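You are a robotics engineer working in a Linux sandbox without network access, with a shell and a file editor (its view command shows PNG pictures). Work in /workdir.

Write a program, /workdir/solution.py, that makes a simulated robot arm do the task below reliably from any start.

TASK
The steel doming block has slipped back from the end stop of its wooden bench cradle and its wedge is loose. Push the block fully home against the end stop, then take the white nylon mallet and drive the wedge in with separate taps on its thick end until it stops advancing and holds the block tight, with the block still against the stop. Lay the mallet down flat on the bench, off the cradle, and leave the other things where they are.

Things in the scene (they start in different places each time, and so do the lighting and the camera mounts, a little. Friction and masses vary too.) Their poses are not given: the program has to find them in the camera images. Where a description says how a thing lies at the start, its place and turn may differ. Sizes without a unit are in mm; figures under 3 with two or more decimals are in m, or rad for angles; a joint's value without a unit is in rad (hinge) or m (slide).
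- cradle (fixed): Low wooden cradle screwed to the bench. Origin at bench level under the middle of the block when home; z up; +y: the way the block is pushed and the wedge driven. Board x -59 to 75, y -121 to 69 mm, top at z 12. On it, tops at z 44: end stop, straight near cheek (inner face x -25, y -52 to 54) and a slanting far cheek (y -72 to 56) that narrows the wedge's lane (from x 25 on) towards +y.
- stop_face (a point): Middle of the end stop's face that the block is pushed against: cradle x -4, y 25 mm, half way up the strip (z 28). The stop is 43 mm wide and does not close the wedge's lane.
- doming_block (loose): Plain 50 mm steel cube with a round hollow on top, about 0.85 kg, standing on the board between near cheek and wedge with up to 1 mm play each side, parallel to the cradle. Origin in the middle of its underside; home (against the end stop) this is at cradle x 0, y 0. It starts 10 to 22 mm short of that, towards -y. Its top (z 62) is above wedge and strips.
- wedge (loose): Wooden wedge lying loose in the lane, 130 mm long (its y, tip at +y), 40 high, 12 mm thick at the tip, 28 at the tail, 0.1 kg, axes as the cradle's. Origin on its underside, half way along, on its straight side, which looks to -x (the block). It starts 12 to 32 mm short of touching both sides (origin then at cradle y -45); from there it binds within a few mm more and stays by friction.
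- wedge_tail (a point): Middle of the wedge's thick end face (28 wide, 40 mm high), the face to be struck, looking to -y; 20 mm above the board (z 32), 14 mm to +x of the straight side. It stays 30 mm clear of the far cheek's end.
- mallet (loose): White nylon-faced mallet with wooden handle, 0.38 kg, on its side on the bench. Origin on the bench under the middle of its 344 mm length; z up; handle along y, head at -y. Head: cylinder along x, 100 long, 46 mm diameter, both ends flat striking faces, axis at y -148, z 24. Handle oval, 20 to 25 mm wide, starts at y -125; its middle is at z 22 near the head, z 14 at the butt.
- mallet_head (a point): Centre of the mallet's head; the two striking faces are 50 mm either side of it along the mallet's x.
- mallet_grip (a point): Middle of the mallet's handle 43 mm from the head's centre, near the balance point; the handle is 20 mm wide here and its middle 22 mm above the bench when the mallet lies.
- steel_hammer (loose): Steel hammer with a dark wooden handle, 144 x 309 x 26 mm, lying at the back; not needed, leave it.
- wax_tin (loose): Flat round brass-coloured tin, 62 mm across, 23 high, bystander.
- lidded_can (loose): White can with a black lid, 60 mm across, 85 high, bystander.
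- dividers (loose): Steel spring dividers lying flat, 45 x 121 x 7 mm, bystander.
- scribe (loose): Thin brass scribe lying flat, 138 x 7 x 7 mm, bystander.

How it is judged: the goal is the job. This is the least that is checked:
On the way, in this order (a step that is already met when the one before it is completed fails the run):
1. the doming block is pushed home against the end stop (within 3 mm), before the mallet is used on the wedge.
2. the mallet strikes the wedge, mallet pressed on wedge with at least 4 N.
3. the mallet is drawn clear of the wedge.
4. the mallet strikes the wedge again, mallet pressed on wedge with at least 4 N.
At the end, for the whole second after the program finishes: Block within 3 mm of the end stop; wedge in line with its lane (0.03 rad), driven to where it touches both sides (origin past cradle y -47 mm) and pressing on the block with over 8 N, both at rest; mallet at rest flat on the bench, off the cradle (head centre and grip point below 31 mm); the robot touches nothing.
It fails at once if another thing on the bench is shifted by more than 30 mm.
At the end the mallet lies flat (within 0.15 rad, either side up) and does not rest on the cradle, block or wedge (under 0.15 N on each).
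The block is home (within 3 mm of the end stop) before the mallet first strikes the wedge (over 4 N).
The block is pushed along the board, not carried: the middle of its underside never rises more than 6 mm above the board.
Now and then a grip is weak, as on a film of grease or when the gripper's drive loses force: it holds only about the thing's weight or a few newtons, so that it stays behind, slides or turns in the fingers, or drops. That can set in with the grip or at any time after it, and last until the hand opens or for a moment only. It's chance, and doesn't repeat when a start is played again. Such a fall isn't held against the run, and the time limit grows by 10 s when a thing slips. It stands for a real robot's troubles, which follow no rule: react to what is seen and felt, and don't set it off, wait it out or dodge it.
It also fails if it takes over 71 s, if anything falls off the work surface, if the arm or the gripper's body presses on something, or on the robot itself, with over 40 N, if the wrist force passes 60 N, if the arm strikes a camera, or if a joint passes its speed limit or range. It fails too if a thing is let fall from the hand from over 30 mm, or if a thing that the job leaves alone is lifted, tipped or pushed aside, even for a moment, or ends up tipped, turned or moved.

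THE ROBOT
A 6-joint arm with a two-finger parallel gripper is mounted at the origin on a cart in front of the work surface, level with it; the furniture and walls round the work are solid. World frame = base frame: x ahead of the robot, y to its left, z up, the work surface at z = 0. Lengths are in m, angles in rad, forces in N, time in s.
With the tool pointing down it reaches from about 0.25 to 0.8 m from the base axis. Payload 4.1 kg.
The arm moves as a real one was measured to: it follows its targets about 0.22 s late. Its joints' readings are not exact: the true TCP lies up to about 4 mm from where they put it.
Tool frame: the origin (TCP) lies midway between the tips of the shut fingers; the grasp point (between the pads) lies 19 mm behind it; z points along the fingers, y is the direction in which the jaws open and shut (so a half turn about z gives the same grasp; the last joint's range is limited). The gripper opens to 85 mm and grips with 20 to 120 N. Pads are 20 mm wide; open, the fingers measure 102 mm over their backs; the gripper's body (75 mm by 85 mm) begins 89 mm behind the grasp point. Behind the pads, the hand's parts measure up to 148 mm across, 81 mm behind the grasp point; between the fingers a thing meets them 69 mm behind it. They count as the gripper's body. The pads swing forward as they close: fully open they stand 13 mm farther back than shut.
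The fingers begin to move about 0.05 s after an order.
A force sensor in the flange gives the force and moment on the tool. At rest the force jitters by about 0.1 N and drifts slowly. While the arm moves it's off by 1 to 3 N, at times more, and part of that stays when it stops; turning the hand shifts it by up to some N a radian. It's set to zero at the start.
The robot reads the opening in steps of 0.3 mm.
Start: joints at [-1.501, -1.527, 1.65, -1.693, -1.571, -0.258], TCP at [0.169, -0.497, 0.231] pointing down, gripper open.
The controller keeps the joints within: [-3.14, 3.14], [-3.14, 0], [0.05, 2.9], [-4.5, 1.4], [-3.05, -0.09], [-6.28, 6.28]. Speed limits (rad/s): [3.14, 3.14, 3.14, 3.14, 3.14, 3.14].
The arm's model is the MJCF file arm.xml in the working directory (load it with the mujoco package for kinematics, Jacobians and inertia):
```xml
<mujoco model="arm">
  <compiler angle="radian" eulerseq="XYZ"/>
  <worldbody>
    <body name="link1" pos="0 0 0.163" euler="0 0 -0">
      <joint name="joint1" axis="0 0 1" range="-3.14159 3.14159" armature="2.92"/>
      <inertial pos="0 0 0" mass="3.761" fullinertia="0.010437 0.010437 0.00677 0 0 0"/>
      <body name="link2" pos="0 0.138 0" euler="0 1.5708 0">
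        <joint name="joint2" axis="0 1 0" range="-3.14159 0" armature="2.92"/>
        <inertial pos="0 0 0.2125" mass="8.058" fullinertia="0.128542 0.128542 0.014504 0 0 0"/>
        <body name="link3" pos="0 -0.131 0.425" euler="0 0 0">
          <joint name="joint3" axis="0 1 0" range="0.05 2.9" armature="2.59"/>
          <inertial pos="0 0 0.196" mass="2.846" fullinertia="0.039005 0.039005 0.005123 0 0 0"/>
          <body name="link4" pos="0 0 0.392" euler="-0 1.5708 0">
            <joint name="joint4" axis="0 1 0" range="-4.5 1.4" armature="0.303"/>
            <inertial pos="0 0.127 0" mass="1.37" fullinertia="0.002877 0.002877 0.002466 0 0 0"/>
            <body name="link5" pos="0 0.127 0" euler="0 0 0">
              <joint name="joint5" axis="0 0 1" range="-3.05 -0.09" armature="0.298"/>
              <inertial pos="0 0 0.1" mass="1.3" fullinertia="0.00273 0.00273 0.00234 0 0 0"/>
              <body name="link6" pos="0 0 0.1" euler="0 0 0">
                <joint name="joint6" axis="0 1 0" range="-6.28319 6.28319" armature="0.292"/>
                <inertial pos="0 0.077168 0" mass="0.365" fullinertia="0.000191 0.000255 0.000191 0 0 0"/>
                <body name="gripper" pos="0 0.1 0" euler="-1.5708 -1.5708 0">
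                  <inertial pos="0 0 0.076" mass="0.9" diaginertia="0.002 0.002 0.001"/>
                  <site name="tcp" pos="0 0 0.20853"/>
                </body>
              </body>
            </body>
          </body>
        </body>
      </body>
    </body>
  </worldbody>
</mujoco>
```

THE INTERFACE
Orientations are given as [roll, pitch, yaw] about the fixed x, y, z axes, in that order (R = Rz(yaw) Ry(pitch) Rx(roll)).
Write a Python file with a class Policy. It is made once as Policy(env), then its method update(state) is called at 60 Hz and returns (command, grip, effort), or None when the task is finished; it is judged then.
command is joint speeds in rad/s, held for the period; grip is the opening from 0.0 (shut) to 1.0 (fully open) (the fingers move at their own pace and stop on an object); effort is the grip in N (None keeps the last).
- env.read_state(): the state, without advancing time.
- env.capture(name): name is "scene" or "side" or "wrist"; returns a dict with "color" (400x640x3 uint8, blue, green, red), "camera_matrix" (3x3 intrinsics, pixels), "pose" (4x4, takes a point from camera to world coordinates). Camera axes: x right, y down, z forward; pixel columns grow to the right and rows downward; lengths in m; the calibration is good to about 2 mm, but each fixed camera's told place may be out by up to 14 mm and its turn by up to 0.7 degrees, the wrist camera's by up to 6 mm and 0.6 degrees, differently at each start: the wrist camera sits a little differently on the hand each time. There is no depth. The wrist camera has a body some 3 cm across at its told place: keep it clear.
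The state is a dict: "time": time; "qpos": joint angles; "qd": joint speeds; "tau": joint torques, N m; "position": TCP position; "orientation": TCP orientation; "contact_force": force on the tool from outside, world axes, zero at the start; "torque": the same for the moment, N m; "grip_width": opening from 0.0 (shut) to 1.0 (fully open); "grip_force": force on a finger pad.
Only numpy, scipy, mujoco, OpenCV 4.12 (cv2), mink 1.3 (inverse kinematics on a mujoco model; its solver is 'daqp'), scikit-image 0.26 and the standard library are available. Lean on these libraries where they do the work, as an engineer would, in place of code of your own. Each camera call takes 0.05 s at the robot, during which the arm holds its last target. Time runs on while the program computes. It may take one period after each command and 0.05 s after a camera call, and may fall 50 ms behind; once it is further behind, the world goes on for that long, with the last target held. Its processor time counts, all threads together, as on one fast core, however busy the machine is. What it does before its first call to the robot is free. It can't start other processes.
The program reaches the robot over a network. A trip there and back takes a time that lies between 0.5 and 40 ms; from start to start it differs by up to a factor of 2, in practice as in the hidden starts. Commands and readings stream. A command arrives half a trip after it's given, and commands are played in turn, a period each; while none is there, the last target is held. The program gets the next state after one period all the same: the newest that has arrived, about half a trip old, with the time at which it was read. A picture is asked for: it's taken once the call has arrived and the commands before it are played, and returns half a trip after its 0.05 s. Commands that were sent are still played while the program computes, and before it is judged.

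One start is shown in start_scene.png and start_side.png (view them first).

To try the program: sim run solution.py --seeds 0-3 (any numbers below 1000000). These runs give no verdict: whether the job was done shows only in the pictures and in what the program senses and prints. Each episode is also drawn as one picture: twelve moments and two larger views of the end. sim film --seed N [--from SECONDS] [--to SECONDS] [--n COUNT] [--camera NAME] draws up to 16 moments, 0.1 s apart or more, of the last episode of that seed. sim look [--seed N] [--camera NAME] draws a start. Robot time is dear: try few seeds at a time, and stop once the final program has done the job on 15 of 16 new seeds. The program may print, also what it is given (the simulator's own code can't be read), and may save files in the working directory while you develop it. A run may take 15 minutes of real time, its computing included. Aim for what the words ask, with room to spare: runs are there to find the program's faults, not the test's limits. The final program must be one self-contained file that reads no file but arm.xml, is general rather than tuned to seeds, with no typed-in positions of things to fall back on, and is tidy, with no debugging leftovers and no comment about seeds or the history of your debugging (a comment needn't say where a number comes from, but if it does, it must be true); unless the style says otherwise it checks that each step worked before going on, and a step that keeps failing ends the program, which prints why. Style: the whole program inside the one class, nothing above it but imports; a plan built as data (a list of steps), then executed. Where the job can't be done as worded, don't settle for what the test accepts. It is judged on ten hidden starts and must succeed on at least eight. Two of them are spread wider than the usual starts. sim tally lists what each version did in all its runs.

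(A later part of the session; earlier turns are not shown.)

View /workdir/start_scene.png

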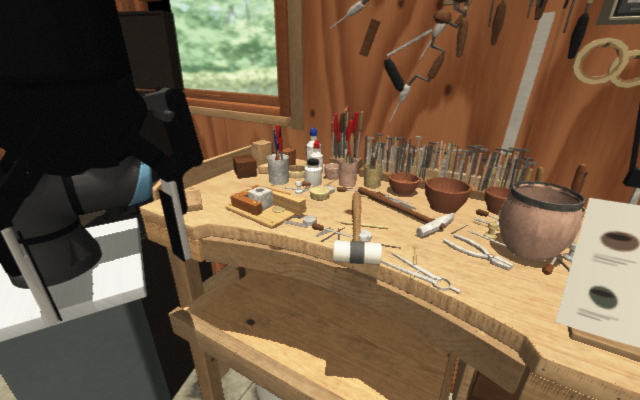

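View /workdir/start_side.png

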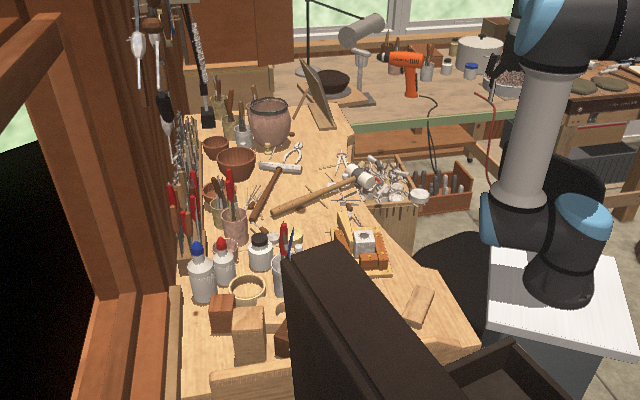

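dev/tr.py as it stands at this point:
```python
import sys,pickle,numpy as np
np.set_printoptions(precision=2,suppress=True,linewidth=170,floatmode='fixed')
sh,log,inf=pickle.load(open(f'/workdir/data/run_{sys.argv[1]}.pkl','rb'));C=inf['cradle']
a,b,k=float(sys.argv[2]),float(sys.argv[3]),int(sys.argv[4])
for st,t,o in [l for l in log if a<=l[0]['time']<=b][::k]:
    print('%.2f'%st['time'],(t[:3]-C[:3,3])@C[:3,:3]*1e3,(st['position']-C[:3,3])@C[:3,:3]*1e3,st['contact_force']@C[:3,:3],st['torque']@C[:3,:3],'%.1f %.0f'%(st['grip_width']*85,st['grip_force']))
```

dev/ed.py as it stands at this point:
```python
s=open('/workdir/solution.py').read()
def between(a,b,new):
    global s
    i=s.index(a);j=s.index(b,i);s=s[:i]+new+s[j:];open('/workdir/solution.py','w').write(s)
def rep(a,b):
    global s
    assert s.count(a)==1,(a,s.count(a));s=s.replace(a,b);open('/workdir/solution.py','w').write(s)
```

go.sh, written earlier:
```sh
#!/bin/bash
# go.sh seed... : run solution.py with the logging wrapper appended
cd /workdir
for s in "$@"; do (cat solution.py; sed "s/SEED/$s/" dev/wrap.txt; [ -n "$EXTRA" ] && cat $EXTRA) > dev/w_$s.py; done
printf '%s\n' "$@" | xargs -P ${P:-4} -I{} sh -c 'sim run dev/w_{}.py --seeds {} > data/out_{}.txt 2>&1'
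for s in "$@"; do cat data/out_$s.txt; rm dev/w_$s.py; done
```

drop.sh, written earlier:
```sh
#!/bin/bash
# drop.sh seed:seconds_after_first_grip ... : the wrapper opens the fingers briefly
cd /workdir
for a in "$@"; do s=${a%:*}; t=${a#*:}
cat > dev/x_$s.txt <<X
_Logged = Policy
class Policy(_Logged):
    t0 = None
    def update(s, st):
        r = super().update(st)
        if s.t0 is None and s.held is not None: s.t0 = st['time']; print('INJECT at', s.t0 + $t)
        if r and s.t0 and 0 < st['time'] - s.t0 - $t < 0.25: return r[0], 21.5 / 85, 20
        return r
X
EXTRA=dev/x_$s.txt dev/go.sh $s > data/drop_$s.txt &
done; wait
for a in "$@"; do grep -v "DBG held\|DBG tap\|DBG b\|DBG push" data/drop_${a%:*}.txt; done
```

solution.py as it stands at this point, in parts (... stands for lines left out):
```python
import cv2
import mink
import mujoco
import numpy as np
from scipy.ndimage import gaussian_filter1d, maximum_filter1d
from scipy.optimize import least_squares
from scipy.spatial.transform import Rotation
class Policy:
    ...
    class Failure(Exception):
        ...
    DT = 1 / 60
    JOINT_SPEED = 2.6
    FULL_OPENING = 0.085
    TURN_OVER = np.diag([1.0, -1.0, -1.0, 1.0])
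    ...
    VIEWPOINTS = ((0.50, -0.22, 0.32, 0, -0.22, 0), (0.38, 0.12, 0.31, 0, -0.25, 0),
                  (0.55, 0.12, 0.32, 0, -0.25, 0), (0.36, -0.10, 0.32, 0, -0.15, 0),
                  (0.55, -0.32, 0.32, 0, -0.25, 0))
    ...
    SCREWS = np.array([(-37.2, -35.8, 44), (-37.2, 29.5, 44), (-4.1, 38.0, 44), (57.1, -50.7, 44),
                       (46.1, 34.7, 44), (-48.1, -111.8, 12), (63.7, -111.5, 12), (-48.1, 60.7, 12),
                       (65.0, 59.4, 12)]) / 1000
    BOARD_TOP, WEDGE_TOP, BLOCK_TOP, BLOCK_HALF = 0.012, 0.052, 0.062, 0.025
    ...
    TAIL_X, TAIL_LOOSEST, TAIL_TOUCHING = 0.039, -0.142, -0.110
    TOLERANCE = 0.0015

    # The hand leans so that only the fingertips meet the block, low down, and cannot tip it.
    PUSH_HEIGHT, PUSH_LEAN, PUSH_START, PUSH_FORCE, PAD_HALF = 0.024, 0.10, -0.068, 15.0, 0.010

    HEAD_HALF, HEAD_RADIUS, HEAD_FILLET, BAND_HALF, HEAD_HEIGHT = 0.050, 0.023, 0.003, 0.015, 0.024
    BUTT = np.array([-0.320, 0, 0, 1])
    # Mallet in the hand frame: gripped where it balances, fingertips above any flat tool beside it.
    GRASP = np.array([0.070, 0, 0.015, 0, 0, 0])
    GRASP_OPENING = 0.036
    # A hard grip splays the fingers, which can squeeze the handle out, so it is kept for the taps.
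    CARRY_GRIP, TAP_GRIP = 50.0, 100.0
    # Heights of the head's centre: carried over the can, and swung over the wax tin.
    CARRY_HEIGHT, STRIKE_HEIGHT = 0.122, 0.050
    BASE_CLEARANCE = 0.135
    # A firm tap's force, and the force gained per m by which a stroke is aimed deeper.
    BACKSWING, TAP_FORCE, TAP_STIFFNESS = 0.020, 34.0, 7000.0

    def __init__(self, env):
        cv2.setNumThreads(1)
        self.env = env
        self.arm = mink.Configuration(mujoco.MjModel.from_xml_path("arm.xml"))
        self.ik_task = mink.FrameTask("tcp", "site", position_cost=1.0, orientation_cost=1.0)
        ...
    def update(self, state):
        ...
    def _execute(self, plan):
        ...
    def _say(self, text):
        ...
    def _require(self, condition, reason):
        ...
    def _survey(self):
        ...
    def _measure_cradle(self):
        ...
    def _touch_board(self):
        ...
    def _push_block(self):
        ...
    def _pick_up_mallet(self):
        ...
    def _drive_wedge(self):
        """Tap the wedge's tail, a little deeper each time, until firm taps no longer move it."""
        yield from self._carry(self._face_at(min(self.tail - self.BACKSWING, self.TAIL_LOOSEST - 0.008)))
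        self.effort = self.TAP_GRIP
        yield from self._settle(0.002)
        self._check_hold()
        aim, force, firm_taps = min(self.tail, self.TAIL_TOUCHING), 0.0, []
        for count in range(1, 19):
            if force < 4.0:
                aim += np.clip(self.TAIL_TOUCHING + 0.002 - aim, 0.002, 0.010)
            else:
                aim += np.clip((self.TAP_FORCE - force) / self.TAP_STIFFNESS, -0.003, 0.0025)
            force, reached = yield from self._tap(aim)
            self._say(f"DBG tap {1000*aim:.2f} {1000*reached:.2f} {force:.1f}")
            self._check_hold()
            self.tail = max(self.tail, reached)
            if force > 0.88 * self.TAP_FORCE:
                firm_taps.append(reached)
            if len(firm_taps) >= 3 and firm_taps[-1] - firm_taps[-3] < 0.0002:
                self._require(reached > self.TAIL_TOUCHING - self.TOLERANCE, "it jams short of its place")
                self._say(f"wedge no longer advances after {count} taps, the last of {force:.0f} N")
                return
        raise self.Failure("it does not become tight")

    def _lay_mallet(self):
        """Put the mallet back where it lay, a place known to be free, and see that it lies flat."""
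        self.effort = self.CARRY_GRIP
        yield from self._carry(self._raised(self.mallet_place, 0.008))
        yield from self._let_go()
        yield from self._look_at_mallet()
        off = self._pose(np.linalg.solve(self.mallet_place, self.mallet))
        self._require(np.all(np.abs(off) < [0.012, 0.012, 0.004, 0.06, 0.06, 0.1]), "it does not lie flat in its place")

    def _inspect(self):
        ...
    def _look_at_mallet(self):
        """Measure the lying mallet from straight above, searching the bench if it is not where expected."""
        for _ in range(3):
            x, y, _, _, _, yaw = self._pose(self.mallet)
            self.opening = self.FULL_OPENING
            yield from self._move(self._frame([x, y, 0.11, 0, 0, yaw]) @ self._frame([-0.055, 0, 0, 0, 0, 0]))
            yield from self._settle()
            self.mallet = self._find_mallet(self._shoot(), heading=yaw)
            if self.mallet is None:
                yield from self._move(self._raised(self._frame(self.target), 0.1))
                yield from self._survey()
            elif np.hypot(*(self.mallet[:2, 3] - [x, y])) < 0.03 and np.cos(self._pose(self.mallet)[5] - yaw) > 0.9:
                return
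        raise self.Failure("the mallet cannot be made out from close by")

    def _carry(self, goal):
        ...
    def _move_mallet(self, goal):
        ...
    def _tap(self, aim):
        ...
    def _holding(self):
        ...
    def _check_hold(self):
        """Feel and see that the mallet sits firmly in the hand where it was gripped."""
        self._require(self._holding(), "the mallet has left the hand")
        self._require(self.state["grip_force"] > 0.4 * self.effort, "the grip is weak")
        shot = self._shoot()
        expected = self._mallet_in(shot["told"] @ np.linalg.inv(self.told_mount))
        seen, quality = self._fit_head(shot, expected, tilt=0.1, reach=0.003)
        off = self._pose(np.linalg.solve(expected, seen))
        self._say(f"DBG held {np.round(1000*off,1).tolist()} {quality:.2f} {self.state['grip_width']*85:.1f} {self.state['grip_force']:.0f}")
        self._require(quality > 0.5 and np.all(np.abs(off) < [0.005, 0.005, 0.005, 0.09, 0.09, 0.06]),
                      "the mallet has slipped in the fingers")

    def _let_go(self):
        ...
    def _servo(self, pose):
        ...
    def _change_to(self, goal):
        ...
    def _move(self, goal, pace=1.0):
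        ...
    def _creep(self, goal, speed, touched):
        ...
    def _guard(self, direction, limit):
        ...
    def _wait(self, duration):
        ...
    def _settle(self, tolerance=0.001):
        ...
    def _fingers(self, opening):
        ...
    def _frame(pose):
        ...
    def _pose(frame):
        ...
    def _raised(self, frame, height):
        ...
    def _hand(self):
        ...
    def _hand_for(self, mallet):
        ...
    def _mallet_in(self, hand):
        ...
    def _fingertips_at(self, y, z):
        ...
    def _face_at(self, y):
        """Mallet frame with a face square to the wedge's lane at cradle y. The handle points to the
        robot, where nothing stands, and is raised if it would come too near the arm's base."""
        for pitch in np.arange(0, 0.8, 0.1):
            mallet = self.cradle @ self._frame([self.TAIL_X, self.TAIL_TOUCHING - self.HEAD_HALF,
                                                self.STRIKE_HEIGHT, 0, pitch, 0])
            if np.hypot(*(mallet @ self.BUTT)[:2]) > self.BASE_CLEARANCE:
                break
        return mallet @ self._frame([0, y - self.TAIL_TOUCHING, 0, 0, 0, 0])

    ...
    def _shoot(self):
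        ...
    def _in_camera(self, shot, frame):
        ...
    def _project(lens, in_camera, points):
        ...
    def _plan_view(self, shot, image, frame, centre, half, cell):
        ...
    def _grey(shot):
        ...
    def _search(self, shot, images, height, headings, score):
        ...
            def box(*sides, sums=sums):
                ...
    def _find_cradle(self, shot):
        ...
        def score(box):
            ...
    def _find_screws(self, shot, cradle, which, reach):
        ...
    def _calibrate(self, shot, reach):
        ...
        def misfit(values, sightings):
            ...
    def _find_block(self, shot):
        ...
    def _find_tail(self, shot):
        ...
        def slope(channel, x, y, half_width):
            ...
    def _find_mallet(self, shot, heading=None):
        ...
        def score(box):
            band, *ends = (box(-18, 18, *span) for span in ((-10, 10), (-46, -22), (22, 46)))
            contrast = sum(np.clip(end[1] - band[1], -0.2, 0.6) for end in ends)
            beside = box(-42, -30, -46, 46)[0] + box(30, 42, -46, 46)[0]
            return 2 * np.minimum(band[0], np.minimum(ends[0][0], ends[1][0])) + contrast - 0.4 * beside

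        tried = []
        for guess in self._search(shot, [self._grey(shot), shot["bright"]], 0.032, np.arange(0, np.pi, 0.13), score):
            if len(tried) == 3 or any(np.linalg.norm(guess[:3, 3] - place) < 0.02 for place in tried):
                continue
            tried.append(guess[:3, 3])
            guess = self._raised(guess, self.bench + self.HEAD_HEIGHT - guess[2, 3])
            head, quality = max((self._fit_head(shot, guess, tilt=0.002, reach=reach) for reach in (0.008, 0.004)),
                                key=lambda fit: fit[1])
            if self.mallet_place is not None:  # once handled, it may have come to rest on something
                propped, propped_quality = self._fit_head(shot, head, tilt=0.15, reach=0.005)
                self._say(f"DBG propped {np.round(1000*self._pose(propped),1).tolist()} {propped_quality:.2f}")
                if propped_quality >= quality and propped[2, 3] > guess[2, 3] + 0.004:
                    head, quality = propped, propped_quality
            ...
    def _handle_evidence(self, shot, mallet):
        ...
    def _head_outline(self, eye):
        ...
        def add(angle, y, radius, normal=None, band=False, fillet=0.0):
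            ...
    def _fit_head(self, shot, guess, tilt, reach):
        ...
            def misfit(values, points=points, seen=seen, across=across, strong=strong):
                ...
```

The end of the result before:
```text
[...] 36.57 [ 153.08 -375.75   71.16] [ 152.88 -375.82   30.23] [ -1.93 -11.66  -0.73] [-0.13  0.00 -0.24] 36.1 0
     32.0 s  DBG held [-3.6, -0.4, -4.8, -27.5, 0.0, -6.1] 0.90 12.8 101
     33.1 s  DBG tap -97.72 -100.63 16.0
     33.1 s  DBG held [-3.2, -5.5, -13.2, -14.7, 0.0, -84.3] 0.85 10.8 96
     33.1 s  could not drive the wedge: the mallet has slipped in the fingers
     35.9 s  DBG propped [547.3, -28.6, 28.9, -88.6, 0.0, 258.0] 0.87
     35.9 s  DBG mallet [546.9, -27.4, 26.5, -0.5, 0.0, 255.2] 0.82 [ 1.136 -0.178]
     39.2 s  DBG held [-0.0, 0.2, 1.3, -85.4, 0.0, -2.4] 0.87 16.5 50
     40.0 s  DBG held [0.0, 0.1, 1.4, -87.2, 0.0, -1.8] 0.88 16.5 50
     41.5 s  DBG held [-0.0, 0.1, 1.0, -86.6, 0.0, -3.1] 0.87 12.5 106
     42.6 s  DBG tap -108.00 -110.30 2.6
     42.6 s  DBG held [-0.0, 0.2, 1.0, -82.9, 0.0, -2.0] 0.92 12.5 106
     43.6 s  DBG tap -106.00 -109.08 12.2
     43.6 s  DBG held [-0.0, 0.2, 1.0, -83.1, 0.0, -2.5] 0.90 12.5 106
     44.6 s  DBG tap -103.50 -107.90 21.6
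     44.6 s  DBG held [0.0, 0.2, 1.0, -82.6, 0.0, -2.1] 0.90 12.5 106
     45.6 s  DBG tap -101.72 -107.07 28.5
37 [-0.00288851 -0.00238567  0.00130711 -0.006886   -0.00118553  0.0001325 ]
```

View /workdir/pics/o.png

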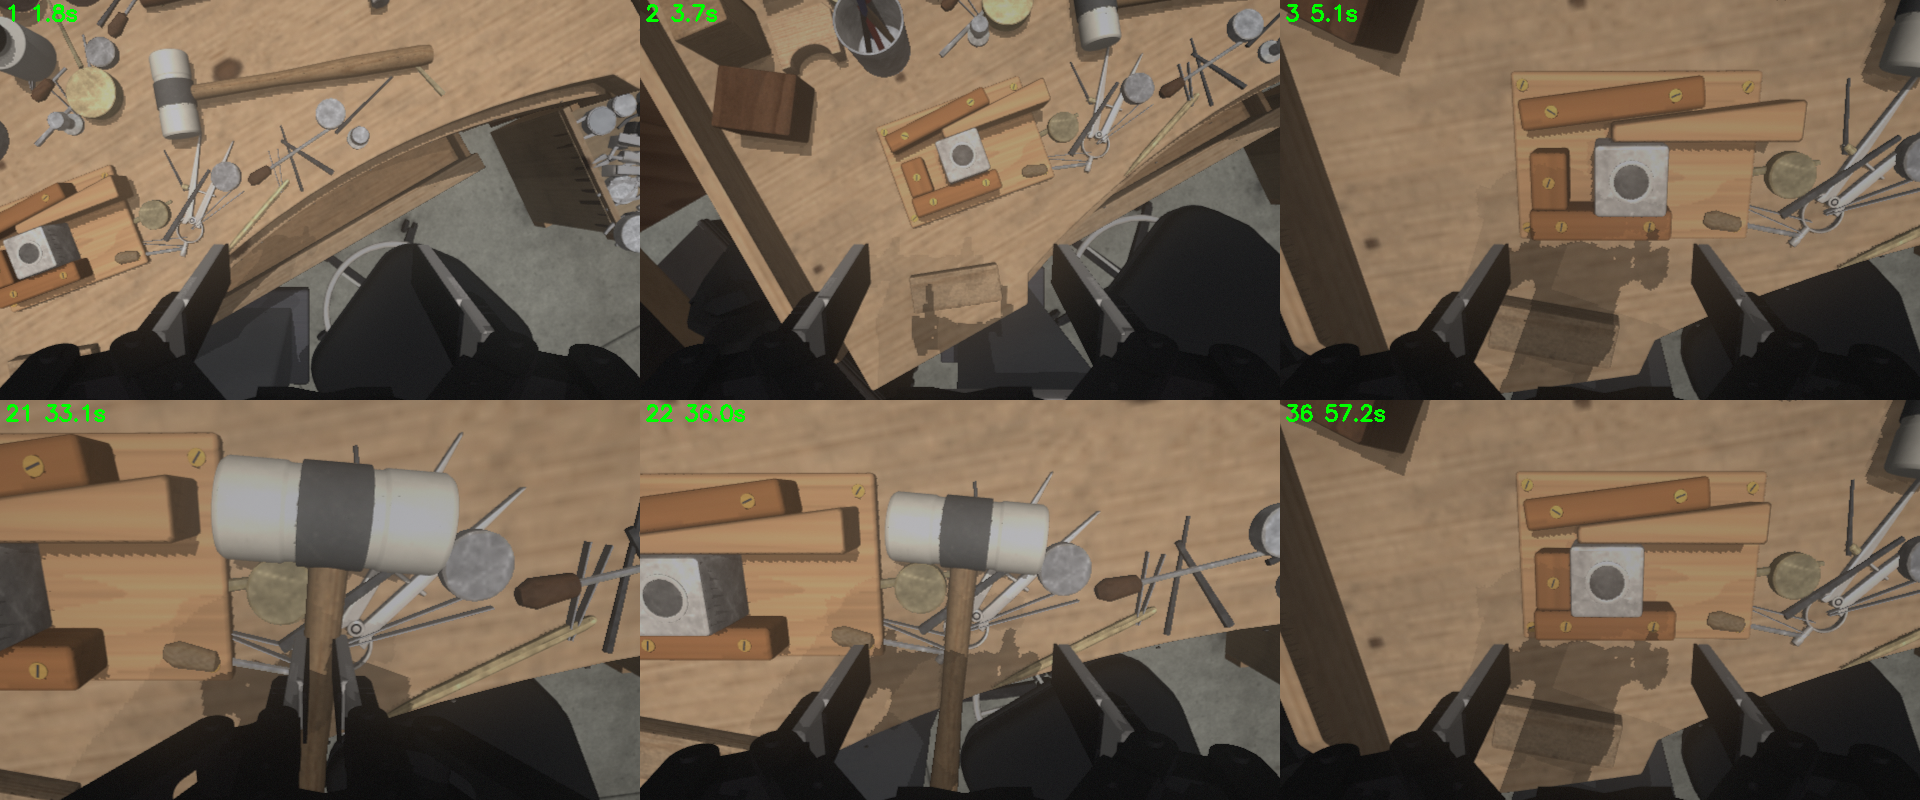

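```bash
cd /workdir; sed -n 8,36p data/out_9.txt; python dev/tr.py 9 17 32 1 | awk '{w=$(NF-1);f=$NF; if (w!=pw || f-pf>4 || pf-f>4) print; pw=w;pf=f}'; grep -h "DBG held" data/out_1[23].txt | awk 'NR%4==0'
```

```text
     12.6 s  DBG block home, gap -0.0 mm; cradle [0.45, 0.133, 0.002, 0.0, -0.001, 0.348] mount [-2.6, -2.3, 1.2, -6.8, -2.3, -0.2]
     14.1 s  DBG mallet [645.4, -44.6, 25.5, -0.1, 0.0, 1728.8] 1.00 [ 1.156 -0.2  ]
    INJECT at 32.3583
     17.4 s  DBG held [0.7, -0.0, -1.2, -5.1, 0.0, -0.7] 0.97 16.5 50
     18.2 s  DBG held [0.7, 0.0, -1.1, -1.2, 0.0, -0.7] 0.97 16.5 50
     20.7 s  DBG held [0.7, -0.1, -1.4, -4.4, 0.0, -1.9] 0.88 12.8 106
     21.7 s  DBG tap -126.75 -128.66 1.6
     21.7 s  DBG held [0.7, -0.1, -1.2, -0.6, 0.0, -1.1] 0.87 12.8 106
     22.7 s  DBG tap -116.75 -118.65 1.5
     22.7 s  DBG held [0.7, -0.1, -1.4, -3.8, 0.0, -2.0] 0.90 12.8 106
     23.7 s  DBG tap -108.00 -110.21 2.7
     23.7 s  DBG held [0.7, -0.1, -1.4, -2.1, 0.0, -1.8] 0.92 12.8 106
     24.7 s  DBG tap -106.00 -109.01 10.8
     24.7 s  DBG held [0.8, -0.3, -1.4, -6.5, 0.0, -4.3] 0.92 12.8 106
     25.7 s  DBG tap -103.50 -107.61 18.6
     25.7 s  DBG held [0.7, -0.5, -1.4, -14.0, 0.0, -7.8] 0.92 12.8 106
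     26.7 s  DBG tap -101.30 -106.31 23.9
     26.7 s  DBG held [0.3, -0.4, -1.8, -23.3, 0.0, -5.9] 0.92 12.8 105
     27.7 s  DBG tap -99.85 -105.35 27.9
     27.7 s  DBG held [-0.3, -0.4, -2.4, -28.1, 0.0, -5.9] 0.92 12.8 104
     28.8 s  DBG tap -98.97 -104.84 30.4
     28.8 s  DBG held [-1.0, -0.4, -2.9, -30.0, 0.0, -6.0] 0.90 12.8 104
     29.9 s  DBG tap -98.45 -104.49 32.0
     29.9 s  DBG held [-1.8, -0.4, -3.5, -30.7, 0.0, -5.4] 0.90 12.8 103
     30.9 s  DBG tap -98.17 -104.28 32.2
     30.9 s  DBG held [-2.6, -0.4, -4.0, -27.6, 0.0, -6.2] 0.90 12.8 102
     32.0 s  DBG tap -97.91 -104.08 32.7
     32.0 s  DBG held [-3.6, -0.4, -4.8, -27.5, 0.0, -6.1] 0.90 12.8 101
     33.1 s  DBG tap -97.72 -100.63 16.0
17.01 [ 109.72 -302.21   16.35] [ 109.85 -302.29    9.59] [-4.47  2.90 -1.40] [-0.16 -0.34 -0.11] 16.5 51
20.48 [ -30.92 -206.75   35.05] [ -30.95 -206.70   48.59] [-0.97  3.46 -4.53] [-0.08 -0.04 -0.03] 12.8 100
20.50 [ -30.92 -206.75   35.05] [ -30.99 -206.67   47.05] [-1.16  3.65 -4.31] [-0.03 -0.03 -0.06] 12.8 106
     26.0 s  DBG held [0.1, -0.0, -1.7, -6.9, 0.0, -0.4] 0.92 16.5 51
     30.5 s  DBG held [0.1, -0.0, -1.9, -7.9, 0.0, -1.0] 0.98 12.1 106
     34.6 s  DBG held [0.1, -0.0, -1.9, -8.6, 0.0, -0.9] 0.98 12.1 106
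     18.2 s  DBG held [-0.7, 0.1, -0.9, 16.4, -0.0, -5.9] 0.95 16.5 51
     31.4 s  DBG held [0.2, 0.1, -1.7, -14.6, 0.0, 0.7] 0.87 11.8 106
     35.4 s  DBG held [0.1, 0.2, -1.7, -9.6, 0.0, -0.8] 0.92 11.8 106
     39.5 s  DBG held [0.1, 0.2, -1.6, -12.0, 0.0, -0.3] 0.92 11.8 106
```

```bash
cd /workdir; PYTHONPATH=dev python - <<'E'
from ed import *
between("    # Mallet in the hand frame","    # Heights of the head",'''    # Mallet in the hand frame: gripped near its balance point, fingertips above any flat tool beside it.
    GRASP = np.array([0.062, 0, 0.015, 0, 0, 0])
    GRASP_OPENING = 0.036
    # A hard grip splays the fingers, so the grip is tightened only when the taps begin.
    CARRY_GRIP, TAP_GRIP = 50.0, 120.0
''')
rep('''    BASE_CLEARANCE = 0.135
''','''    # Cradle x of the head: the tail meets the face a little towards the handle, to twist the grip less.
    STRIKE_X = 0.044
    BASE_CLEARANCE = 0.135
''')
rep("self._frame([self.TAIL_X, self.TAIL_TOUCHING","self._frame([self.STRIKE_X, self.TAIL_TOUCHING")
rep("0.020, 34.0, 7000.0","0.020, 32.0, 5500.0")
rep("-0.003, 0.0025)","-0.003, 0.003)")
rep("        self.effort = self.CARRY_GRIP\n        yield from self._carry(self._raised","        yield from self._carry(self._raised")
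rep("[0.005, 0.005, 0.005, 0.09, 0.09, 0.06]","[0.005, 0.005, 0.005, 0.12, 0.12, 0.06]")
rep('''                if propped_quality >= quality and propped[2, 3] > guess[2, 3] + 0.004:
''','''                tilted, raised = abs(propped[2, 1]) > 0.05, propped[2, 3] > guess[2, 3] + 0.004
                if propped_quality >= quality and (tilted or raised):
''')
rep("self._frame([-0.055, 0, 0, 0, 0, 0])","self._frame([-0.05, 0, 0, 0, 0, 0])")
E
sed -i '/DBG/d' solution.py
cat >> dev/wrap.txt <<'E'
    def _tap(s, aim):
        f, r = yield from super()._tap(aim); s._say(f'DBG tap {1e3*aim:.2f} {1e3*r:.2f} {f:.1f}'); return f, r
    def _fit_head(s, shot, guess, tilt, reach):
        f, q = super()._fit_head(shot, guess, tilt, reach)
        if tilt == .1: s._say(f"DBG held {np.round(1e3*s._pose(np.linalg.solve(guess, f)),1).tolist()} {q:.2f} {s.state['grip_width']*85:.1f} {s.state['grip_force']:.0f}")
        return f, q
E
(dev/go.sh 9 > data/n9.txt & dev/drop.sh 15:14.6 17:15.4; wait); cat data/n9.txt; awk 'length>120' solution.py; cat solution.py
```

```text
seed 15: ran (53.62 s, 0.62 s of it while the program computed)
  peaks (forces smoothed over 0.04 s; joint_speed as a share of its limit): {'wrist_N': 32.54, 'joint_speed': 0.73}
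  printed:
      3.7 s  block 10.8 mm from the stop, wedge at -20.3 mm from where it touches
    INJECT at 30.1833
     16.1 s  could not pick up the mallet: the grip is weak
     30.4 s  could not drive the wedge: the grip is weak
     45.0 s  wedge no longer advances after 7 taps, the last of 33 N
     52.1 s  block -0.0 mm from the stop, wedge at +0.0 mm from where it touches
     52.1 s  done
seed 15 drawn, picture: /workdir/pics/film_24_15.png
1 run
seed 17: ran (37.1 s, 0.57 s of it while the program computed)
  peaks (forces smoothed over 0.04 s; joint_speed as a share of its limit): {'wrist_N': 32.39, 'joint_speed': 0.76}
  printed:
      5.1 s  block 12.0 mm from the stop, wedge at -26.7 mm from where it touches
    INJECT at 32.2083
     27.9 s  wedge no longer advances after 7 taps, the last of 33 N
     35.7 s  block 0.2 mm from the stop, wedge at +0.0 mm from where it touches
     35.7 s  done
seed 17 drawn, picture: /workdir/pics/film_26_17.png
1 run
seed 9: ran (39.7 s, 0.69 s of it while the program computed)
  peaks (forces smoothed over 0.04 s; joint_speed as a share of its limit): {'wrist_N': 31.97, 'joint_speed': 0.73}
  printed:
      5.2 s  block 19.7 mm from the stop, wedge at -26.7 mm from where it touches
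     17.5 s  DBG held [0.7, -0.1, -0.5, -6.1, 0.0, -0.7] 0.95 16.5 51
     18.4 s  DBG held [0.7, -0.0, -0.5, -2.5, 0.0, -1.4] 0.97 16.5 51
     20.8 s  DBG held [0.6, -0.1, -0.8, -2.7, 0.0, -2.5] 0.90 11.1 126
     21.8 s  DBG tap -126.75 -128.66 0.9
     21.8 s  DBG held [0.6, -0.1, -0.7, -3.0, 0.0, -2.5] 0.90 11.1 126
     22.8 s  DBG tap -116.75 -118.65 1.2
     22.8 s  DBG held [0.6, -0.1, -0.8, -5.2, 0.0, -3.1] 0.93 11.1 126
     23.8 s  DBG tap -108.00 -110.16 2.5
     23.8 s  DBG held [0.6, -0.1, -0.8, -6.3, 0.0, -2.8] 0.92 11.1 126
     24.8 s  DBG tap -106.00 -109.15 12.7
     24.8 s  DBG held [0.6, -0.3, -0.8, -9.2, 0.0, -4.9] 0.92 11.1 126
     25.8 s  DBG tap -103.00 -107.72 23.9
     25.8 s  DBG held [0.4, -0.3, -0.7, -17.2, 0.0, -6.0] 0.92 11.1 125
     26.8 s  DBG tap -101.52 -106.95 27.7
     26.8 s  DBG held [0.0, -0.3, -0.9, -25.3, 0.0, -5.9] 0.92 11.1 124
     27.9 s  DBG tap -100.74 -106.47 30.2
     27.9 s  DBG held [-0.7, -0.2, -1.0, -32.3, 0.0, -5.2] 0.93 11.1 122
     28.9 s  DBG tap -100.40 -106.27 31.9
     28.9 s  DBG held [-1.5, -0.2, -1.3, -33.3, 0.0, -6.1] 0.92 11.1 120
     30.0 s  DBG tap -100.38 -106.21 31.9
     30.0 s  DBG held [-2.4, -0.2, -1.6, -39.3, 0.0, -6.4] 0.90 10.8 120
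     31.0 s  DBG tap -100.36 -106.16 31.4
     31.0 s  DBG held [-3.3, -0.2, -2.1, -37.4, 0.0, -5.5] 0.92 10.8 120
     31.0 s  wedge no longer advances after 10 taps, the last of 31 N
     31.8 s  DBG held [-3.3, -0.3, -2.0, -45.5, 0.0, -5.8] 0.85 10.8 120
     38.2 s  block -0.0 mm from the stop, wedge at +0.0 mm from where it touches
     38.2 s  done
seed 9 drawn, picture: /workdir/pics/film_25_9.png
1 run
import cv2
import mink
import mujoco
import numpy as np
from scipy.ndimage import gaussian_filter1d, maximum_filter1d
from scipy.optimize import least_squares
from scipy.spatial.transform import Rotation


class Policy:
    """Push the doming block home, tap its wedge tight with the mallet, put the mallet back.

    The plan is a list of steps. Each action is a generator that yields joint speeds and raises
    Failure when its own check is not met.

    A pose is [x, y, z, roll, pitch, yaw] and a frame is its 4x4 matrix, in m and rad. The hand
    frame is the tool frame turned over about x, so that its z points up. The mallet frame has
    its origin at the centre of the head, y along the head's axis and the handle along -x.
    """

    class Failure(Exception):
        """A step did not do what it should."""

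    DT = 1 / 60
    JOINT_SPEED = 2.6
    FULL_OPENING = 0.085
    TURN_OVER = np.diag([1.0, -1.0, -1.0, 1.0])

    # Hand poses from which the wrist camera covers the part of the bench within reach.
    VIEWPOINTS = ((0.50, -0.22, 0.32, 0, -0.22, 0), (0.38, 0.12, 0.31, 0, -0.25, 0),
                  (0.55, 0.12, 0.32, 0, -0.25, 0), (0.36, -0.10, 0.32, 0, -0.15, 0),
                  (0.55, -0.32, 0.32, 0, -0.25, 0))

    # Cradle frame. The brass screw heads are the landmarks: five on the strips, four on the board.
    SCREWS = np.array([(-37.2, -35.8, 44), (-37.2, 29.5, 44), (-4.1, 38.0, 44), (57.1, -50.7, 44),
                       (46.1, 34.7, 44), (-48.1, -111.8, 12), (63.7, -111.5, 12), (-48.1, 60.7, 12),
                       (65.0, 59.4, 12)]) / 1000
    BOARD_TOP, WEDGE_TOP, BLOCK_TOP, BLOCK_HALF = 0.012, 0.052, 0.062, 0.025
    # The wedge's tail: its x, its y at the loosest, and its y when the wedge touches both sides.
    TAIL_X, TAIL_LOOSEST, TAIL_TOUCHING = 0.039, -0.142, -0.110
    TOLERANCE = 0.0015

    # The hand leans so that only the fingertips meet the block, low down, and cannot tip it.
    PUSH_HEIGHT, PUSH_LEAN, PUSH_START, PUSH_FORCE, PAD_HALF = 0.024, 0.10, -0.068, 15.0, 0.010

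    HEAD_HALF, HEAD_RADIUS, HEAD_FILLET, BAND_HALF, HEAD_HEIGHT = 0.050, 0.023, 0.003, 0.015, 0.024
    BUTT = np.array([-0.320, 0, 0, 1])
    # Mallet in the hand frame: gripped near its balance point, fingertips above any flat tool beside it.
    GRASP = np.array([0.062, 0, 0.015, 0, 0, 0])
    GRASP_OPENING = 0.036
    # A hard grip splays the fingers, so the grip is tightened only when the taps begin.
    CARRY_GRIP, TAP_GRIP = 50.0, 120.0
    # Heights of the head's centre: carried over the can, and swung over the wax tin.
    CARRY_HEIGHT, STRIKE_HEIGHT = 0.122, 0.050
    # Cradle x of the head: the tail meets the face a little towards the handle, to twist the grip less.
    STRIKE_X = 0.044
    BASE_CLEARANCE = 0.135
    # A firm tap's force, and the force gained per m by which a stroke is aimed deeper.
    BACKSWING, TAP_FORCE, TAP_STIFFNESS = 0.020, 32.0, 5500.0

    def __init__(self, env):
        cv2.setNumThreads(1)
        self.env = env
        self.arm = mink.Configuration(mujoco.MjModel.from_xml_path("arm.xml"))
        self.ik_task = mink.FrameTask("tcp", "site", position_cost=1.0, orientation_cost=1.0)
        self.state = env.read_state()
        self.arm.update(self.state["qpos"])
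        self.target = self._pose(self._hand())
        self.opening, self.effort = self.FULL_OPENING, self.CARRY_GRIP

        self.told_mount = np.linalg.solve(self._hand(), env.capture("wrist")["pose"])
        self.mount_error = np.zeros(6)  # pose of the true wrist camera in the frame of the told one
        self.sightings = []             # (told camera frame, screws, their pixels)
        self.bench = 0.0                # the bench's height as the arm reads it
        self.cradle = None              # frame in the world
        self.tail = None                # cradle y of the wedge's tail
        self.mallet = None              # frame in the world, where last known
        self.mallet_place = None        # frame in the world, where it lay at first
        self.held = False               # whether the hand has been shut on the mallet

        regrip = [self._let_go, self._pick_up_mallet]
        plan = [
            dict(name="find the cradle and the mallet", action=self._survey, tries=1, remedy=[]),
            dict(name="measure the cradle", action=self._measure_cradle, tries=2, remedy=[]),
            dict(name="feel the board's height", action=self._touch_board, tries=2, remedy=[]),
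            dict(name="push the block home", action=self._push_block, tries=3, remedy=[]),
            dict(name="pick up the mallet", action=self._pick_up_mallet, tries=4, remedy=[self._let_go]),
            dict(name="drive the wedge", action=self._drive_wedge, tries=4, remedy=regrip),
            dict(name="lay the mallet down", action=self._lay_mallet, tries=3, remedy=regrip),
            dict(name="confirm block and wedge", action=self._inspect, tries=2, remedy=[]),
        ]
        self.commands = self._execute(plan)

    def update(self, state):
        self.state = state
        if self._holding():
            self.mallet = self._mallet_in(self._hand())
        speeds = next(self.commands, None)
        return None if speeds is None else (speeds, self.opening / self.FULL_OPENING, self.effort)

    def _execute(self, plan):
        """Do the steps in turn; a step that fails is tried again after its remedy."""
        for step in plan:
            for attempt in range(step["tries"]):
                try:
                    for action in (step["remedy"] if attempt else []) + [step["action"]]:
                        yield from action()
                    break
                except self.Failure as reason:
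                    self._say(f"could not {step['name']}: {reason}")
            else:
                self._say(f"giving up: failed to {step['name']}")
                yield from self._let_go()
                return
        self._say("done")

    def _say(self, text):
        print(f"{self.state['time']:5.1f} s  {text}")

    def _require(self, condition, reason):
        if not condition:
            raise self.Failure(reason)

    # ------------------------------------------------------------------ actions

    def _survey(self):
        """Look over the bench until both the cradle and the mallet have been seen."""
        for viewpoint in self.VIEWPOINTS:
            yield from self._move(self._frame(viewpoint))
            yield from self._settle(0.003)
            shot = self._shoot()
            if self.mallet is None:
                self.mallet = self._find_mallet(shot)
            if self.cradle is None:
                self.cradle = self._find_cradle(shot)
            if self.mallet is not None and self.cradle is not None:
                return
        raise self.Failure(f"no {'cradle' if self.cradle is None else 'mallet'} in sight")

    def _measure_cradle(self):
        """Measure cradle, wedge and block from close by; returns the block's gap to the stop."""
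        yield from self._move(self.cradle @ self._frame([-0.020, 0.005, 0.14, 0, 0, 0]))
        yield from self._settle()
        shot = self._shoot()
        self._calibrate(shot, reach=0.014)
        self.tail, gap = self._find_tail(shot), -self._find_block(shot)
        self._say(f"block {1000 * gap:.1f} mm from the stop, "
                  f"wedge at {1000 * (self.tail - self.TAIL_TOUCHING):+.1f} mm from where it touches")
        return gap

    def _touch_board(self):
        """Touch the board behind the block to learn at what height the arm reads the bench."""
        self.opening = 0.0
        yield from self._move(self._fingertips_at(self.PUSH_START, 0.10))
        yield from self._settle()
        self._calibrate(self._shoot(), reach=0.014)
        yield from self._move(self._fingertips_at(self.PUSH_START, self.BOARD_TOP + 0.009))
        yield from self._settle()
        touched = yield from self._creep(self._fingertips_at(self.PUSH_START, self.BOARD_TOP - 0.008), 0.008,
                                         self._guard([0, 0, 1], 4.0))
        bench = self.state["position"][2] - self.PAD_HALF * self.PUSH_LEAN - self.BOARD_TOP
        yield from self._move(self._fingertips_at(self.PUSH_START, self.PUSH_HEIGHT))
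        self._require(touched and abs(bench) < 0.007, "the board was not felt where it should be")
        self.cradle, self.bench = self._raised(self.cradle, bench - self.bench), bench

    def _push_block(self):
        """Push the block with the shut fingertips until the stop is felt, then look at the gap."""
        home = -self.BLOCK_HALF - self.PAD_HALF
        yield from self._move(self._fingertips_at(self.PUSH_START + 0.004, self.PUSH_HEIGHT))
        yield from self._settle(0.003)
        resisted = self._guard(-self.cradle[:3, 1], self.PUSH_FORCE)
        stopped = yield from self._creep(self._fingertips_at(home - 0.002, self.PUSH_HEIGHT), 0.025, resisted)
        if not stopped:
            stopped = yield from self._creep(self._fingertips_at(home + 0.010, self.PUSH_HEIGHT), 0.008, resisted)
        yield from self._move(self._fingertips_at(home - 0.020, self.PUSH_HEIGHT))
        yield from self._move(self._fingertips_at(home - 0.025, 0.11))
        yield from self._settle()
        shot = self._shoot()
        self._calibrate(shot, reach=0.005)
        gap = -self._find_block(shot)
        self._require(stopped, "the end stop was not felt")
        self._require(gap < self.TOLERANCE, f"it is still {1000 * gap:.1f} mm short")

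    def _pick_up_mallet(self):
        """Grip the handle with the head under the camera, lift a little and see that it came along."""
        yield from self._look_at_mallet()
        if self.mallet_place is None:
            self.mallet_place = self.mallet
        grasp = self._hand_for(self.mallet)
        by_cradle = np.linalg.norm(grasp[:2, 3] - self.cradle[:2, 3]) < 0.15
        self.opening, self.effort = self.GRASP_OPENING, self.CARRY_GRIP
        yield from self._move(self._raised(grasp, 0.06))
        if not by_cradle:
            yield from self._move(self._raised(grasp, 0.02))
        yield from self._settle(0.004)
        if (yield from self._creep(grasp, 0.02, self._guard([0, 0, 1], 5.0))):
            yield from self._move(self._raised(grasp, 0.08))
            raise self.Failure("something is in the fingers' way")
        yield from self._settle()
        yield from self._fingers(0.0)
        self.held = True
        yield from self._move_mallet(self._raised(self.mallet, 0.02))
        yield from self._settle(0.004)
        self._check_hold()

    def _drive_wedge(self):
        """Tap the wedge's tail, a little deeper each time, until firm taps no longer move it."""
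        yield from self._carry(self._face_at(min(self.tail - self.BACKSWING, self.TAIL_LOOSEST - 0.008)))
        self.effort = self.TAP_GRIP
        yield from self._settle(0.002)
        self._check_hold()
        aim, force, firm_taps = min(self.tail, self.TAIL_TOUCHING), 0.0, []
        for count in range(1, 19):
            if force < 4.0:
                aim += np.clip(self.TAIL_TOUCHING + 0.002 - aim, 0.002, 0.010)
            else:
                aim += np.clip((self.TAP_FORCE - force) / self.TAP_STIFFNESS, -0.003, 0.003)
            force, reached = yield from self._tap(aim)
            self._check_hold()
            self.tail = max(self.tail, reached)
            if force > 0.88 * self.TAP_FORCE:
                firm_taps.append(reached)
            if len(firm_taps) >= 3 and firm_taps[-1] - firm_taps[-3] < 0.0002:
                self._require(reached > self.TAIL_TOUCHING - self.TOLERANCE, "it jams short of its place")
                self._say(f"wedge no longer advances after {count} taps, the last of {force:.0f} N")
                return
        raise self.Failure("it does not become tight")

    def _lay_mallet(self):
        """Put the mallet back where it lay, a place known to be free, and see that it lies flat."""
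< truncated lines 286-458 >
...state["position"], self.state["orientation"]]) @ self.TURN_OVER

    def _hand_for(self, mallet):
        return mallet @ self._frame(-self.GRASP)

    def _mallet_in(self, hand):
        return hand @ self._frame(self.GRASP)

    def _fingertips_at(self, y, z):
        """Hand frame for pushing along the block's lane, the camera ahead of the fingers."""
        return self.cradle @ self._frame([0, y, z, 0, -self.PUSH_LEAN, np.pi / 2])

    def _face_at(self, y):
        """Mallet frame with a face square to the wedge's lane at cradle y. The handle points to the
        robot, where nothing stands, and is raised if it would come too near the arm's base."""
        for pitch in np.arange(0, 0.8, 0.1):
            mallet = self.cradle @ self._frame([self.STRIKE_X, self.TAIL_TOUCHING - self.HEAD_HALF,
                                                self.STRIKE_HEIGHT, 0, pitch, 0])
            if np.hypot(*(mallet @ self.BUTT)[:2]) > self.BASE_CLEARANCE:
                break
        return mallet @ self._frame([0, y - self.TAIL_TOUCHING, 0, 0, 0, 0])

    # ------------------------------------------------------------------ vision

    def _shoot(self):
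        """A wrist picture as log brightness and log colour ratios, which shadows hardly change.
        The light's tint is taken out by the colour of the wood in view."""
        picture = self.env.capture("wrist")
        blue, green, red = cv2.split(np.log(cv2.GaussianBlur(np.float32(picture["color"]), (0, 0), 0.7) + 4))
        warm = red - blue
        wood = warm[::4, ::4][warm[::4, ::4] > 0.27]
        tint = float(np.median(wood)) - 0.41 if wood.size else 0.0
        return dict(told=np.array(picture["pose"]), lens=np.array(picture["camera_matrix"]), bright=green,
                    red=red - green - tint / 2, yellow=green - blue - tint / 2, warm=warm - tint)

    def _in_camera(self, shot, frame):
        return np.linalg.solve(shot["told"] @ self._frame(self.mount_error), frame)

    @staticmethod
    def _project(lens, in_camera, points):
        rays = (points @ in_camera[:3, :3].T + in_camera[:3, 3]) @ lens.T
        return rays[..., :2] / rays[..., 2:]

    def _plan_view(self, shot, image, frame, centre, half, cell):
        """An image resampled on a level patch of a frame: columns along its x, rows along its y."""
        count = np.round(np.broadcast_to(half, 2) / cell).astype(int)
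        corner = np.array(centre[:2]) - count * cell
        patch = [[cell, 0, corner[0]], [0, cell, corner[1]], [0, 0, centre[2]], [0, 0, 1]]
        homography = shot["lens"] @ self._in_camera(shot, frame)[:3] @ patch
        return cv2.warpPerspective(image, homography, tuple(2 * count + 1),
                                   flags=cv2.INTER_LINEAR | cv2.WARP_INVERSE_MAP)

    @staticmethod
    def _grey(shot):
        """1 where the picture is colourless but not black, 0 on wood."""
        return np.clip((0.32 - shot["warm"]) / 0.1, 0, 1) * (shot["bright"] > 3.3)

    def _search(self, shot, images, height, headings, score):
        """For each heading the level frame in view that scores most; the best come first.

        score is given a function that averages the images over a box (x0, x1, y0, y1, in mm)."""
        cell, camera = 0.004, shot["told"]
        distance = (height - camera[2, 3]) / camera[2, 2]
        middle, count = camera[:3, 3] + distance * camera[:3, 2], int(0.9 * distance / cell)
        stack, found = cv2.merge(images), []
        for heading in headings:
            frame = self._frame([*middle, 0, 0, heading])
            view = self._plan_view(shot, stack, frame, (0, 0, 0), (count + 25) * cell, cell)
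            sums = cv2.integral(view, sdepth=cv2.CV_32F)

            def box(*sides, sums=sums):
                x0, x1, y0, y1 = (round(25.5 + side / 1000 / cell) for side in sides)
                part = [sums[y:y + 2 * count + 1, x:x + 2 * count + 1] for y in (y0, y1) for x in (x0, x1)]
                return cv2.split((part[0] - part[1] - part[2] + part[3]) / ((x1 - x0) * (y1 - y0)))

            _, best, _, place = cv2.minMaxLoc(score(box))
            found.append((best, frame @ self._frame([*(np.array(place) - count) * cell, 0, 0, 0, 0])))
        return [frame for _, frame in sorted(found, key=lambda item: -item[0])]

    def _find_cradle(self, shot):
        """The cradle's frame from its orange strips round the grey block, if its screws confirm it."""
        def score(box):
            strips = [(-46, -26, -50, 50), (-26, 14, 26, 50), (46, 66, -70, -10), (38, 58, -10, 54)]
            beside = [(-66, -54, -50, 50), (-46, 54, 62, 74), (70, 82, -50, 54), (-46, 22, -78, -62)]
            return (sum(box(*strip)[0] for strip in strips) + box(-18, 18, -22, 2)[1]
                    - 0.5 * sum(box(*margin)[0] for margin in beside))

        orange = np.clip((shot["red"] - 0.26) / 0.06, 0, 1)
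        best = self._search(shot, [orange, self._grey(shot)], 0.044, np.arange(-1.2, 1.5, 0.05), score)[0]
        cradle = self._raised(best, -0.044)
        return cradle if len(self._find_screws(shot, cradle, range(9), 0.008)[0]) >= 4 else None

    def _find_screws(self, shot, cradle, which, reach):
        """Cradle points and pixels of the screw heads seen within reach of where they should be."""
        cell, brass = 0.0004, shot["yellow"] - 0.5 * shot["red"]
        disc = np.float32(np.clip(5 - 1000 * cell * np.hypot(*np.mgrid[-20:21, -20:21]), 0, 1))
        slot = cv2.getStructuringElement(cv2.MORPH_ELLIPSE, (7, 7))
        points, pixels = [], []
        for screw in self.SCREWS[which]:
            view = self._plan_view(shot, brass, cradle, screw, reach + 20 * cell, cell)
            match = cv2.matchTemplate(cv2.morphologyEx(view, cv2.MORPH_CLOSE, slot), disc, cv2.TM_CCOEFF_NORMED)
            _, best, _, place = cv2.minMaxLoc(match)
            if best > 0.85:
                seen = screw + np.r_[(np.array(place) - len(match) // 2) * cell, 0]
                points.append(screw)
                pixels.append(self._project(shot["lens"], self._in_camera(shot, cradle), seen))
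        return np.array(points), np.array(pixels)

    def _calibrate(self, shot, reach):
        """Fit the cradle's frame and the camera's mounting error to the screws in all close views."""
        def misfit(values, sightings):
            cradle, mount = self._frame(values[:6]), self._frame(values[6:])
            errors = [(self._project(shot["lens"], np.linalg.solve(told @ mount, cradle), points) - pixels).ravel()
                      for told, points, pixels in sightings]
            return np.r_[np.concatenate(errors) / 0.5, (values[2] - self.bench) / 0.0005,
                         values[3:5] / 0.004, values[6:9] / 0.004, values[9:] / 0.007]

        for which, window in ((range(5), reach), (range(9), 0.0028)):
            points, pixels = self._find_screws(shot, self.cradle, which, window)
            self._require(len(points) >= 3, "too few of the cradle's screws are in sight")
            sightings = self.sightings + [(shot["told"], points, pixels)]
            fit = least_squares(misfit, np.r_[self._pose(self.cradle), self.mount_error], args=(sightings,),
                                loss="soft_l1", x_scale=0.005, ftol=1e-4, max_nfev=25)
            self.cradle, self.mount_error = self._frame(fit.x[:6]), fit.x[6:]
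        self.sightings = sightings

    def _find_block(self, shot):
        """Cradle y of the block, from the rear edge of its grey top."""
        cell = 0.00025
        view = self._plan_view(shot, shot["warm"], self.cradle, (0, -0.036, self.BLOCK_TOP), (0.018, 0.018), cell)
        rise = gaussian_filter1d(np.median(view, axis=1), 2, order=1)
        return -0.054 + cell * np.argmin(rise) + self.BLOCK_HALF

    def _find_tail(self, shot):
        """Cradle y of the wedge's tail: the foremost place where its warm wood ends across the lane
        and its tip shows as an edge one wedge length further on."""
        def slope(channel, x, y, half_width):
            view = self._plan_view(shot, shot[channel], self.cradle, (x, y, self.WEDGE_TOP), (half_width, reach), cell)
            return gaussian_filter1d(view[::-1], 3, axis=0, order=1)

        cell, middle, reach = 0.00025, -0.125, 0.020
        tail = np.percentile(-slope("warm", self.TAIL_X, middle, 0.009), 25, axis=1)
        tip = maximum_filter1d(np.abs(np.median(slope("bright", 0.032, middle + 0.130, 0.0035), axis=1)), 7)
        first = np.argmax(np.minimum(tail, 0.002) * np.minimum(tip, 0.006))
        return middle + reach - cell * (first + np.argmax(tail[first:first + 8]))

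    def _find_mallet(self, shot, heading=None):
        """The lying mallet's frame from its white, dark, white head and its handle, or None.
        An expected heading settles the handle's side where the picture leaves it in doubt."""
        def score(box):
            band, *ends = (box(-18, 18, *span) for span in ((-10, 10), (-46, -22), (22, 46)))
            contrast = sum(np.clip(end[1] - band[1], -0.2, 0.6) for end in ends)
            beside = box(-42, -30, -46, 46)[0] + box(30, 42, -46, 46)[0]
            return 2 * np.minimum(band[0], np.minimum(ends[0][0], ends[1][0])) + contrast - 0.4 * beside

        tried = []
        for guess in self._search(shot, [self._grey(shot), shot["bright"]], 0.032, np.arange(0, np.pi, 0.13), score):
            if len(tried) == 3 or any(np.linalg.norm(guess[:3, 3] - place) < 0.02 for place in tried):
                continue
            tried.append(guess[:3, 3])
            guess = self._raised(guess, self.bench + self.HEAD_HEIGHT - guess[2, 3])
            head, quality = max((self._fit_head(shot, guess, tilt=0.002, reach=reach) for reach in (0.008, 0.004)),
                                key=lambda fit: fit[1])
            if self.mallet_place is not None:  # once handled, it may have come to rest on something
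                propped, propped_quality = self._fit_head(shot, head, tilt=0.15, reach=0.005)
                tilted, raised = abs(propped[2, 1]) > 0.05, propped[2, 3] > guess[2, 3] + 0.004
                if propped_quality >= quality and (tilted or raised):
                    head, quality = propped, propped_quality
            ways = [head, head @ self._frame([0, 0, 0, 0, 0, np.pi])]
            handle = [self._handle_evidence(shot, way) for way in ways]
            if heading is not None:
                handle = [value + 0.2 * np.cos(self._pose(way)[5] - heading) for value, way in zip(handle, ways)]
            if quality > 0.6 and max(handle) > min(handle) + 0.15:
                return ways[np.argmax(handle)]
        return None

    def _handle_evidence(self, shot, mallet):
        """How plainly (0 to 1) both edges of a wooden handle show where this frame puts them."""
        along_handle = mallet @ self._frame([0, 0, 0, 0, -0.03, 0])
        view = self._plan_view(shot, cv2.merge([shot["bright"], 4 * shot["warm"]]), along_handle,
                               (-0.160, 0, 0), (0.130, 0.018), 0.001)
        edges = np.linalg.norm(gaussian_filter1d(cv2.blur(view, (31, 1)), 1, axis=0, order=1), axis=2)
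        both = np.minimum(edges[4:11].max(axis=0), edges[26:33].max(axis=0))
        wooden, visible = view[14:23, :, 1].min(axis=0) > 4 * 0.33, view[..., 0].min(axis=0) > 3.0
        return np.sum(np.clip(both / 0.04 - 0.5, 0, 1) * wooden * visible) / max(visible.sum(), 100)

    def _head_outline(self, eye):
        """Points on the head's visible edges as seen from eye, their outward normals, and which
        of them lie on the dark band's borders, all in the mallet frame."""
        facing = np.arctan2(eye[2], eye[0])
        spread = np.arccos(self.HEAD_RADIUS / np.hypot(eye[0], eye[2]))
        points, normals, on_band = [], [], []

        def add(angle, y, radius, normal=None, band=False, fillet=0.0):
            radial = np.array([np.cos(angle), 0, np.sin(angle)])
            point = radius * radial + [0, y, 0]
            if normal is None:
                normal = radial
            else:
                normal = np.cross([-radial[2], 0, radial[0]], point - eye)
                normal *= np.sign(normal[1] * y) / np.linalg.norm(normal)
            points.append(point + fillet * normal)
            normals.append(normal)
            on_band.append(band)

        for side in (-1, 1):
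            for y in np.linspace(0.025, 0.044, 6):
                add(facing - spread, side * y, self.HEAD_RADIUS)
                add(facing + spread, side * y, self.HEAD_RADIUS)
            rim = self.HEAD_HALF - self.HEAD_FILLET
            behind = np.pi * (side * eye[1] > rim)
            for angle in facing + np.linspace(-0.9, 0.9, 9):
                add(angle, side * self.BAND_HALF, self.HEAD_RADIUS, True, band=True)
                add(angle + behind, side * rim, self.HEAD_RADIUS - self.HEAD_FILLET, True, fillet=self.HEAD_FILLET)
        return np.array(points), np.array(normals), np.array(on_band)

    def _fit_head(self, shot, guess, tilt, reach):
        """Fit the head's outline to the edges within reach of a guessed frame, which may be rolled
        by about tilt. Returns the frame and the share of the outline that lies on an edge."""
        colours = cv2.merge([shot["bright"], np.minimum(shot["warm"], 0.42)])
        base, shift = self._in_camera(shot, guess), np.zeros(6)
        spread = np.array([0.02, 0.02, 0.001 + 0.1 * tilt, tilt, 0.001, 0.3])
        for window in np.geomspace(reach, 0.002, 3):
            in_camera = base @ self._frame(shift)
            points, normals, on_band = self._head_outline(np.linalg.inv(in_camera)[:3, 3])
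            pixels = self._project(shot["lens"], in_camera, points)
            across = self._project(shot["lens"], in_camera, points + 0.001 * normals) - pixels
            across /= np.linalg.norm(across, axis=1, keepdims=True)
            span = max(3.0, window * shot["lens"][0, 0] / in_camera[2, 3])
            steps = np.arange(-span, span, 0.25)
            lines = cv2.remap(colours, np.float32(pixels[:, None] + steps[:, None] * across[:, None]), None,
                              cv2.INTER_LINEAR, borderMode=cv2.BORDER_REPLICATE)
            brighter, warmer = np.moveaxis(gaussian_filter1d(lines, 2, axis=1, order=1, mode="nearest") / 0.25, 2, 0)
            edge = np.where(on_band[:, None], brighter, 2 * warmer + 0.3 * np.abs(brighter))
            seen, strong = pixels + steps[edge.argmax(axis=1), None] * across, edge.max(axis=1) > 0.05

            def misfit(values, points=points, seen=seen, across=across, strong=strong):
                moved = self._project(shot["lens"], base @ self._frame(values), points)
                return np.r_[np.sum((moved - seen) * across, axis=1) * strong, values / spread]

            fit = least_squares(misfit, shift, loss="soft_l1", f_scale=span / 8, x_scale=spread, ftol=1e-3, max_nfev=12)
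            shift = fit.x
        return guess @ self._frame(shift), np.mean(strong & (np.abs(fit.fun[:-6]) < 1.5))
```

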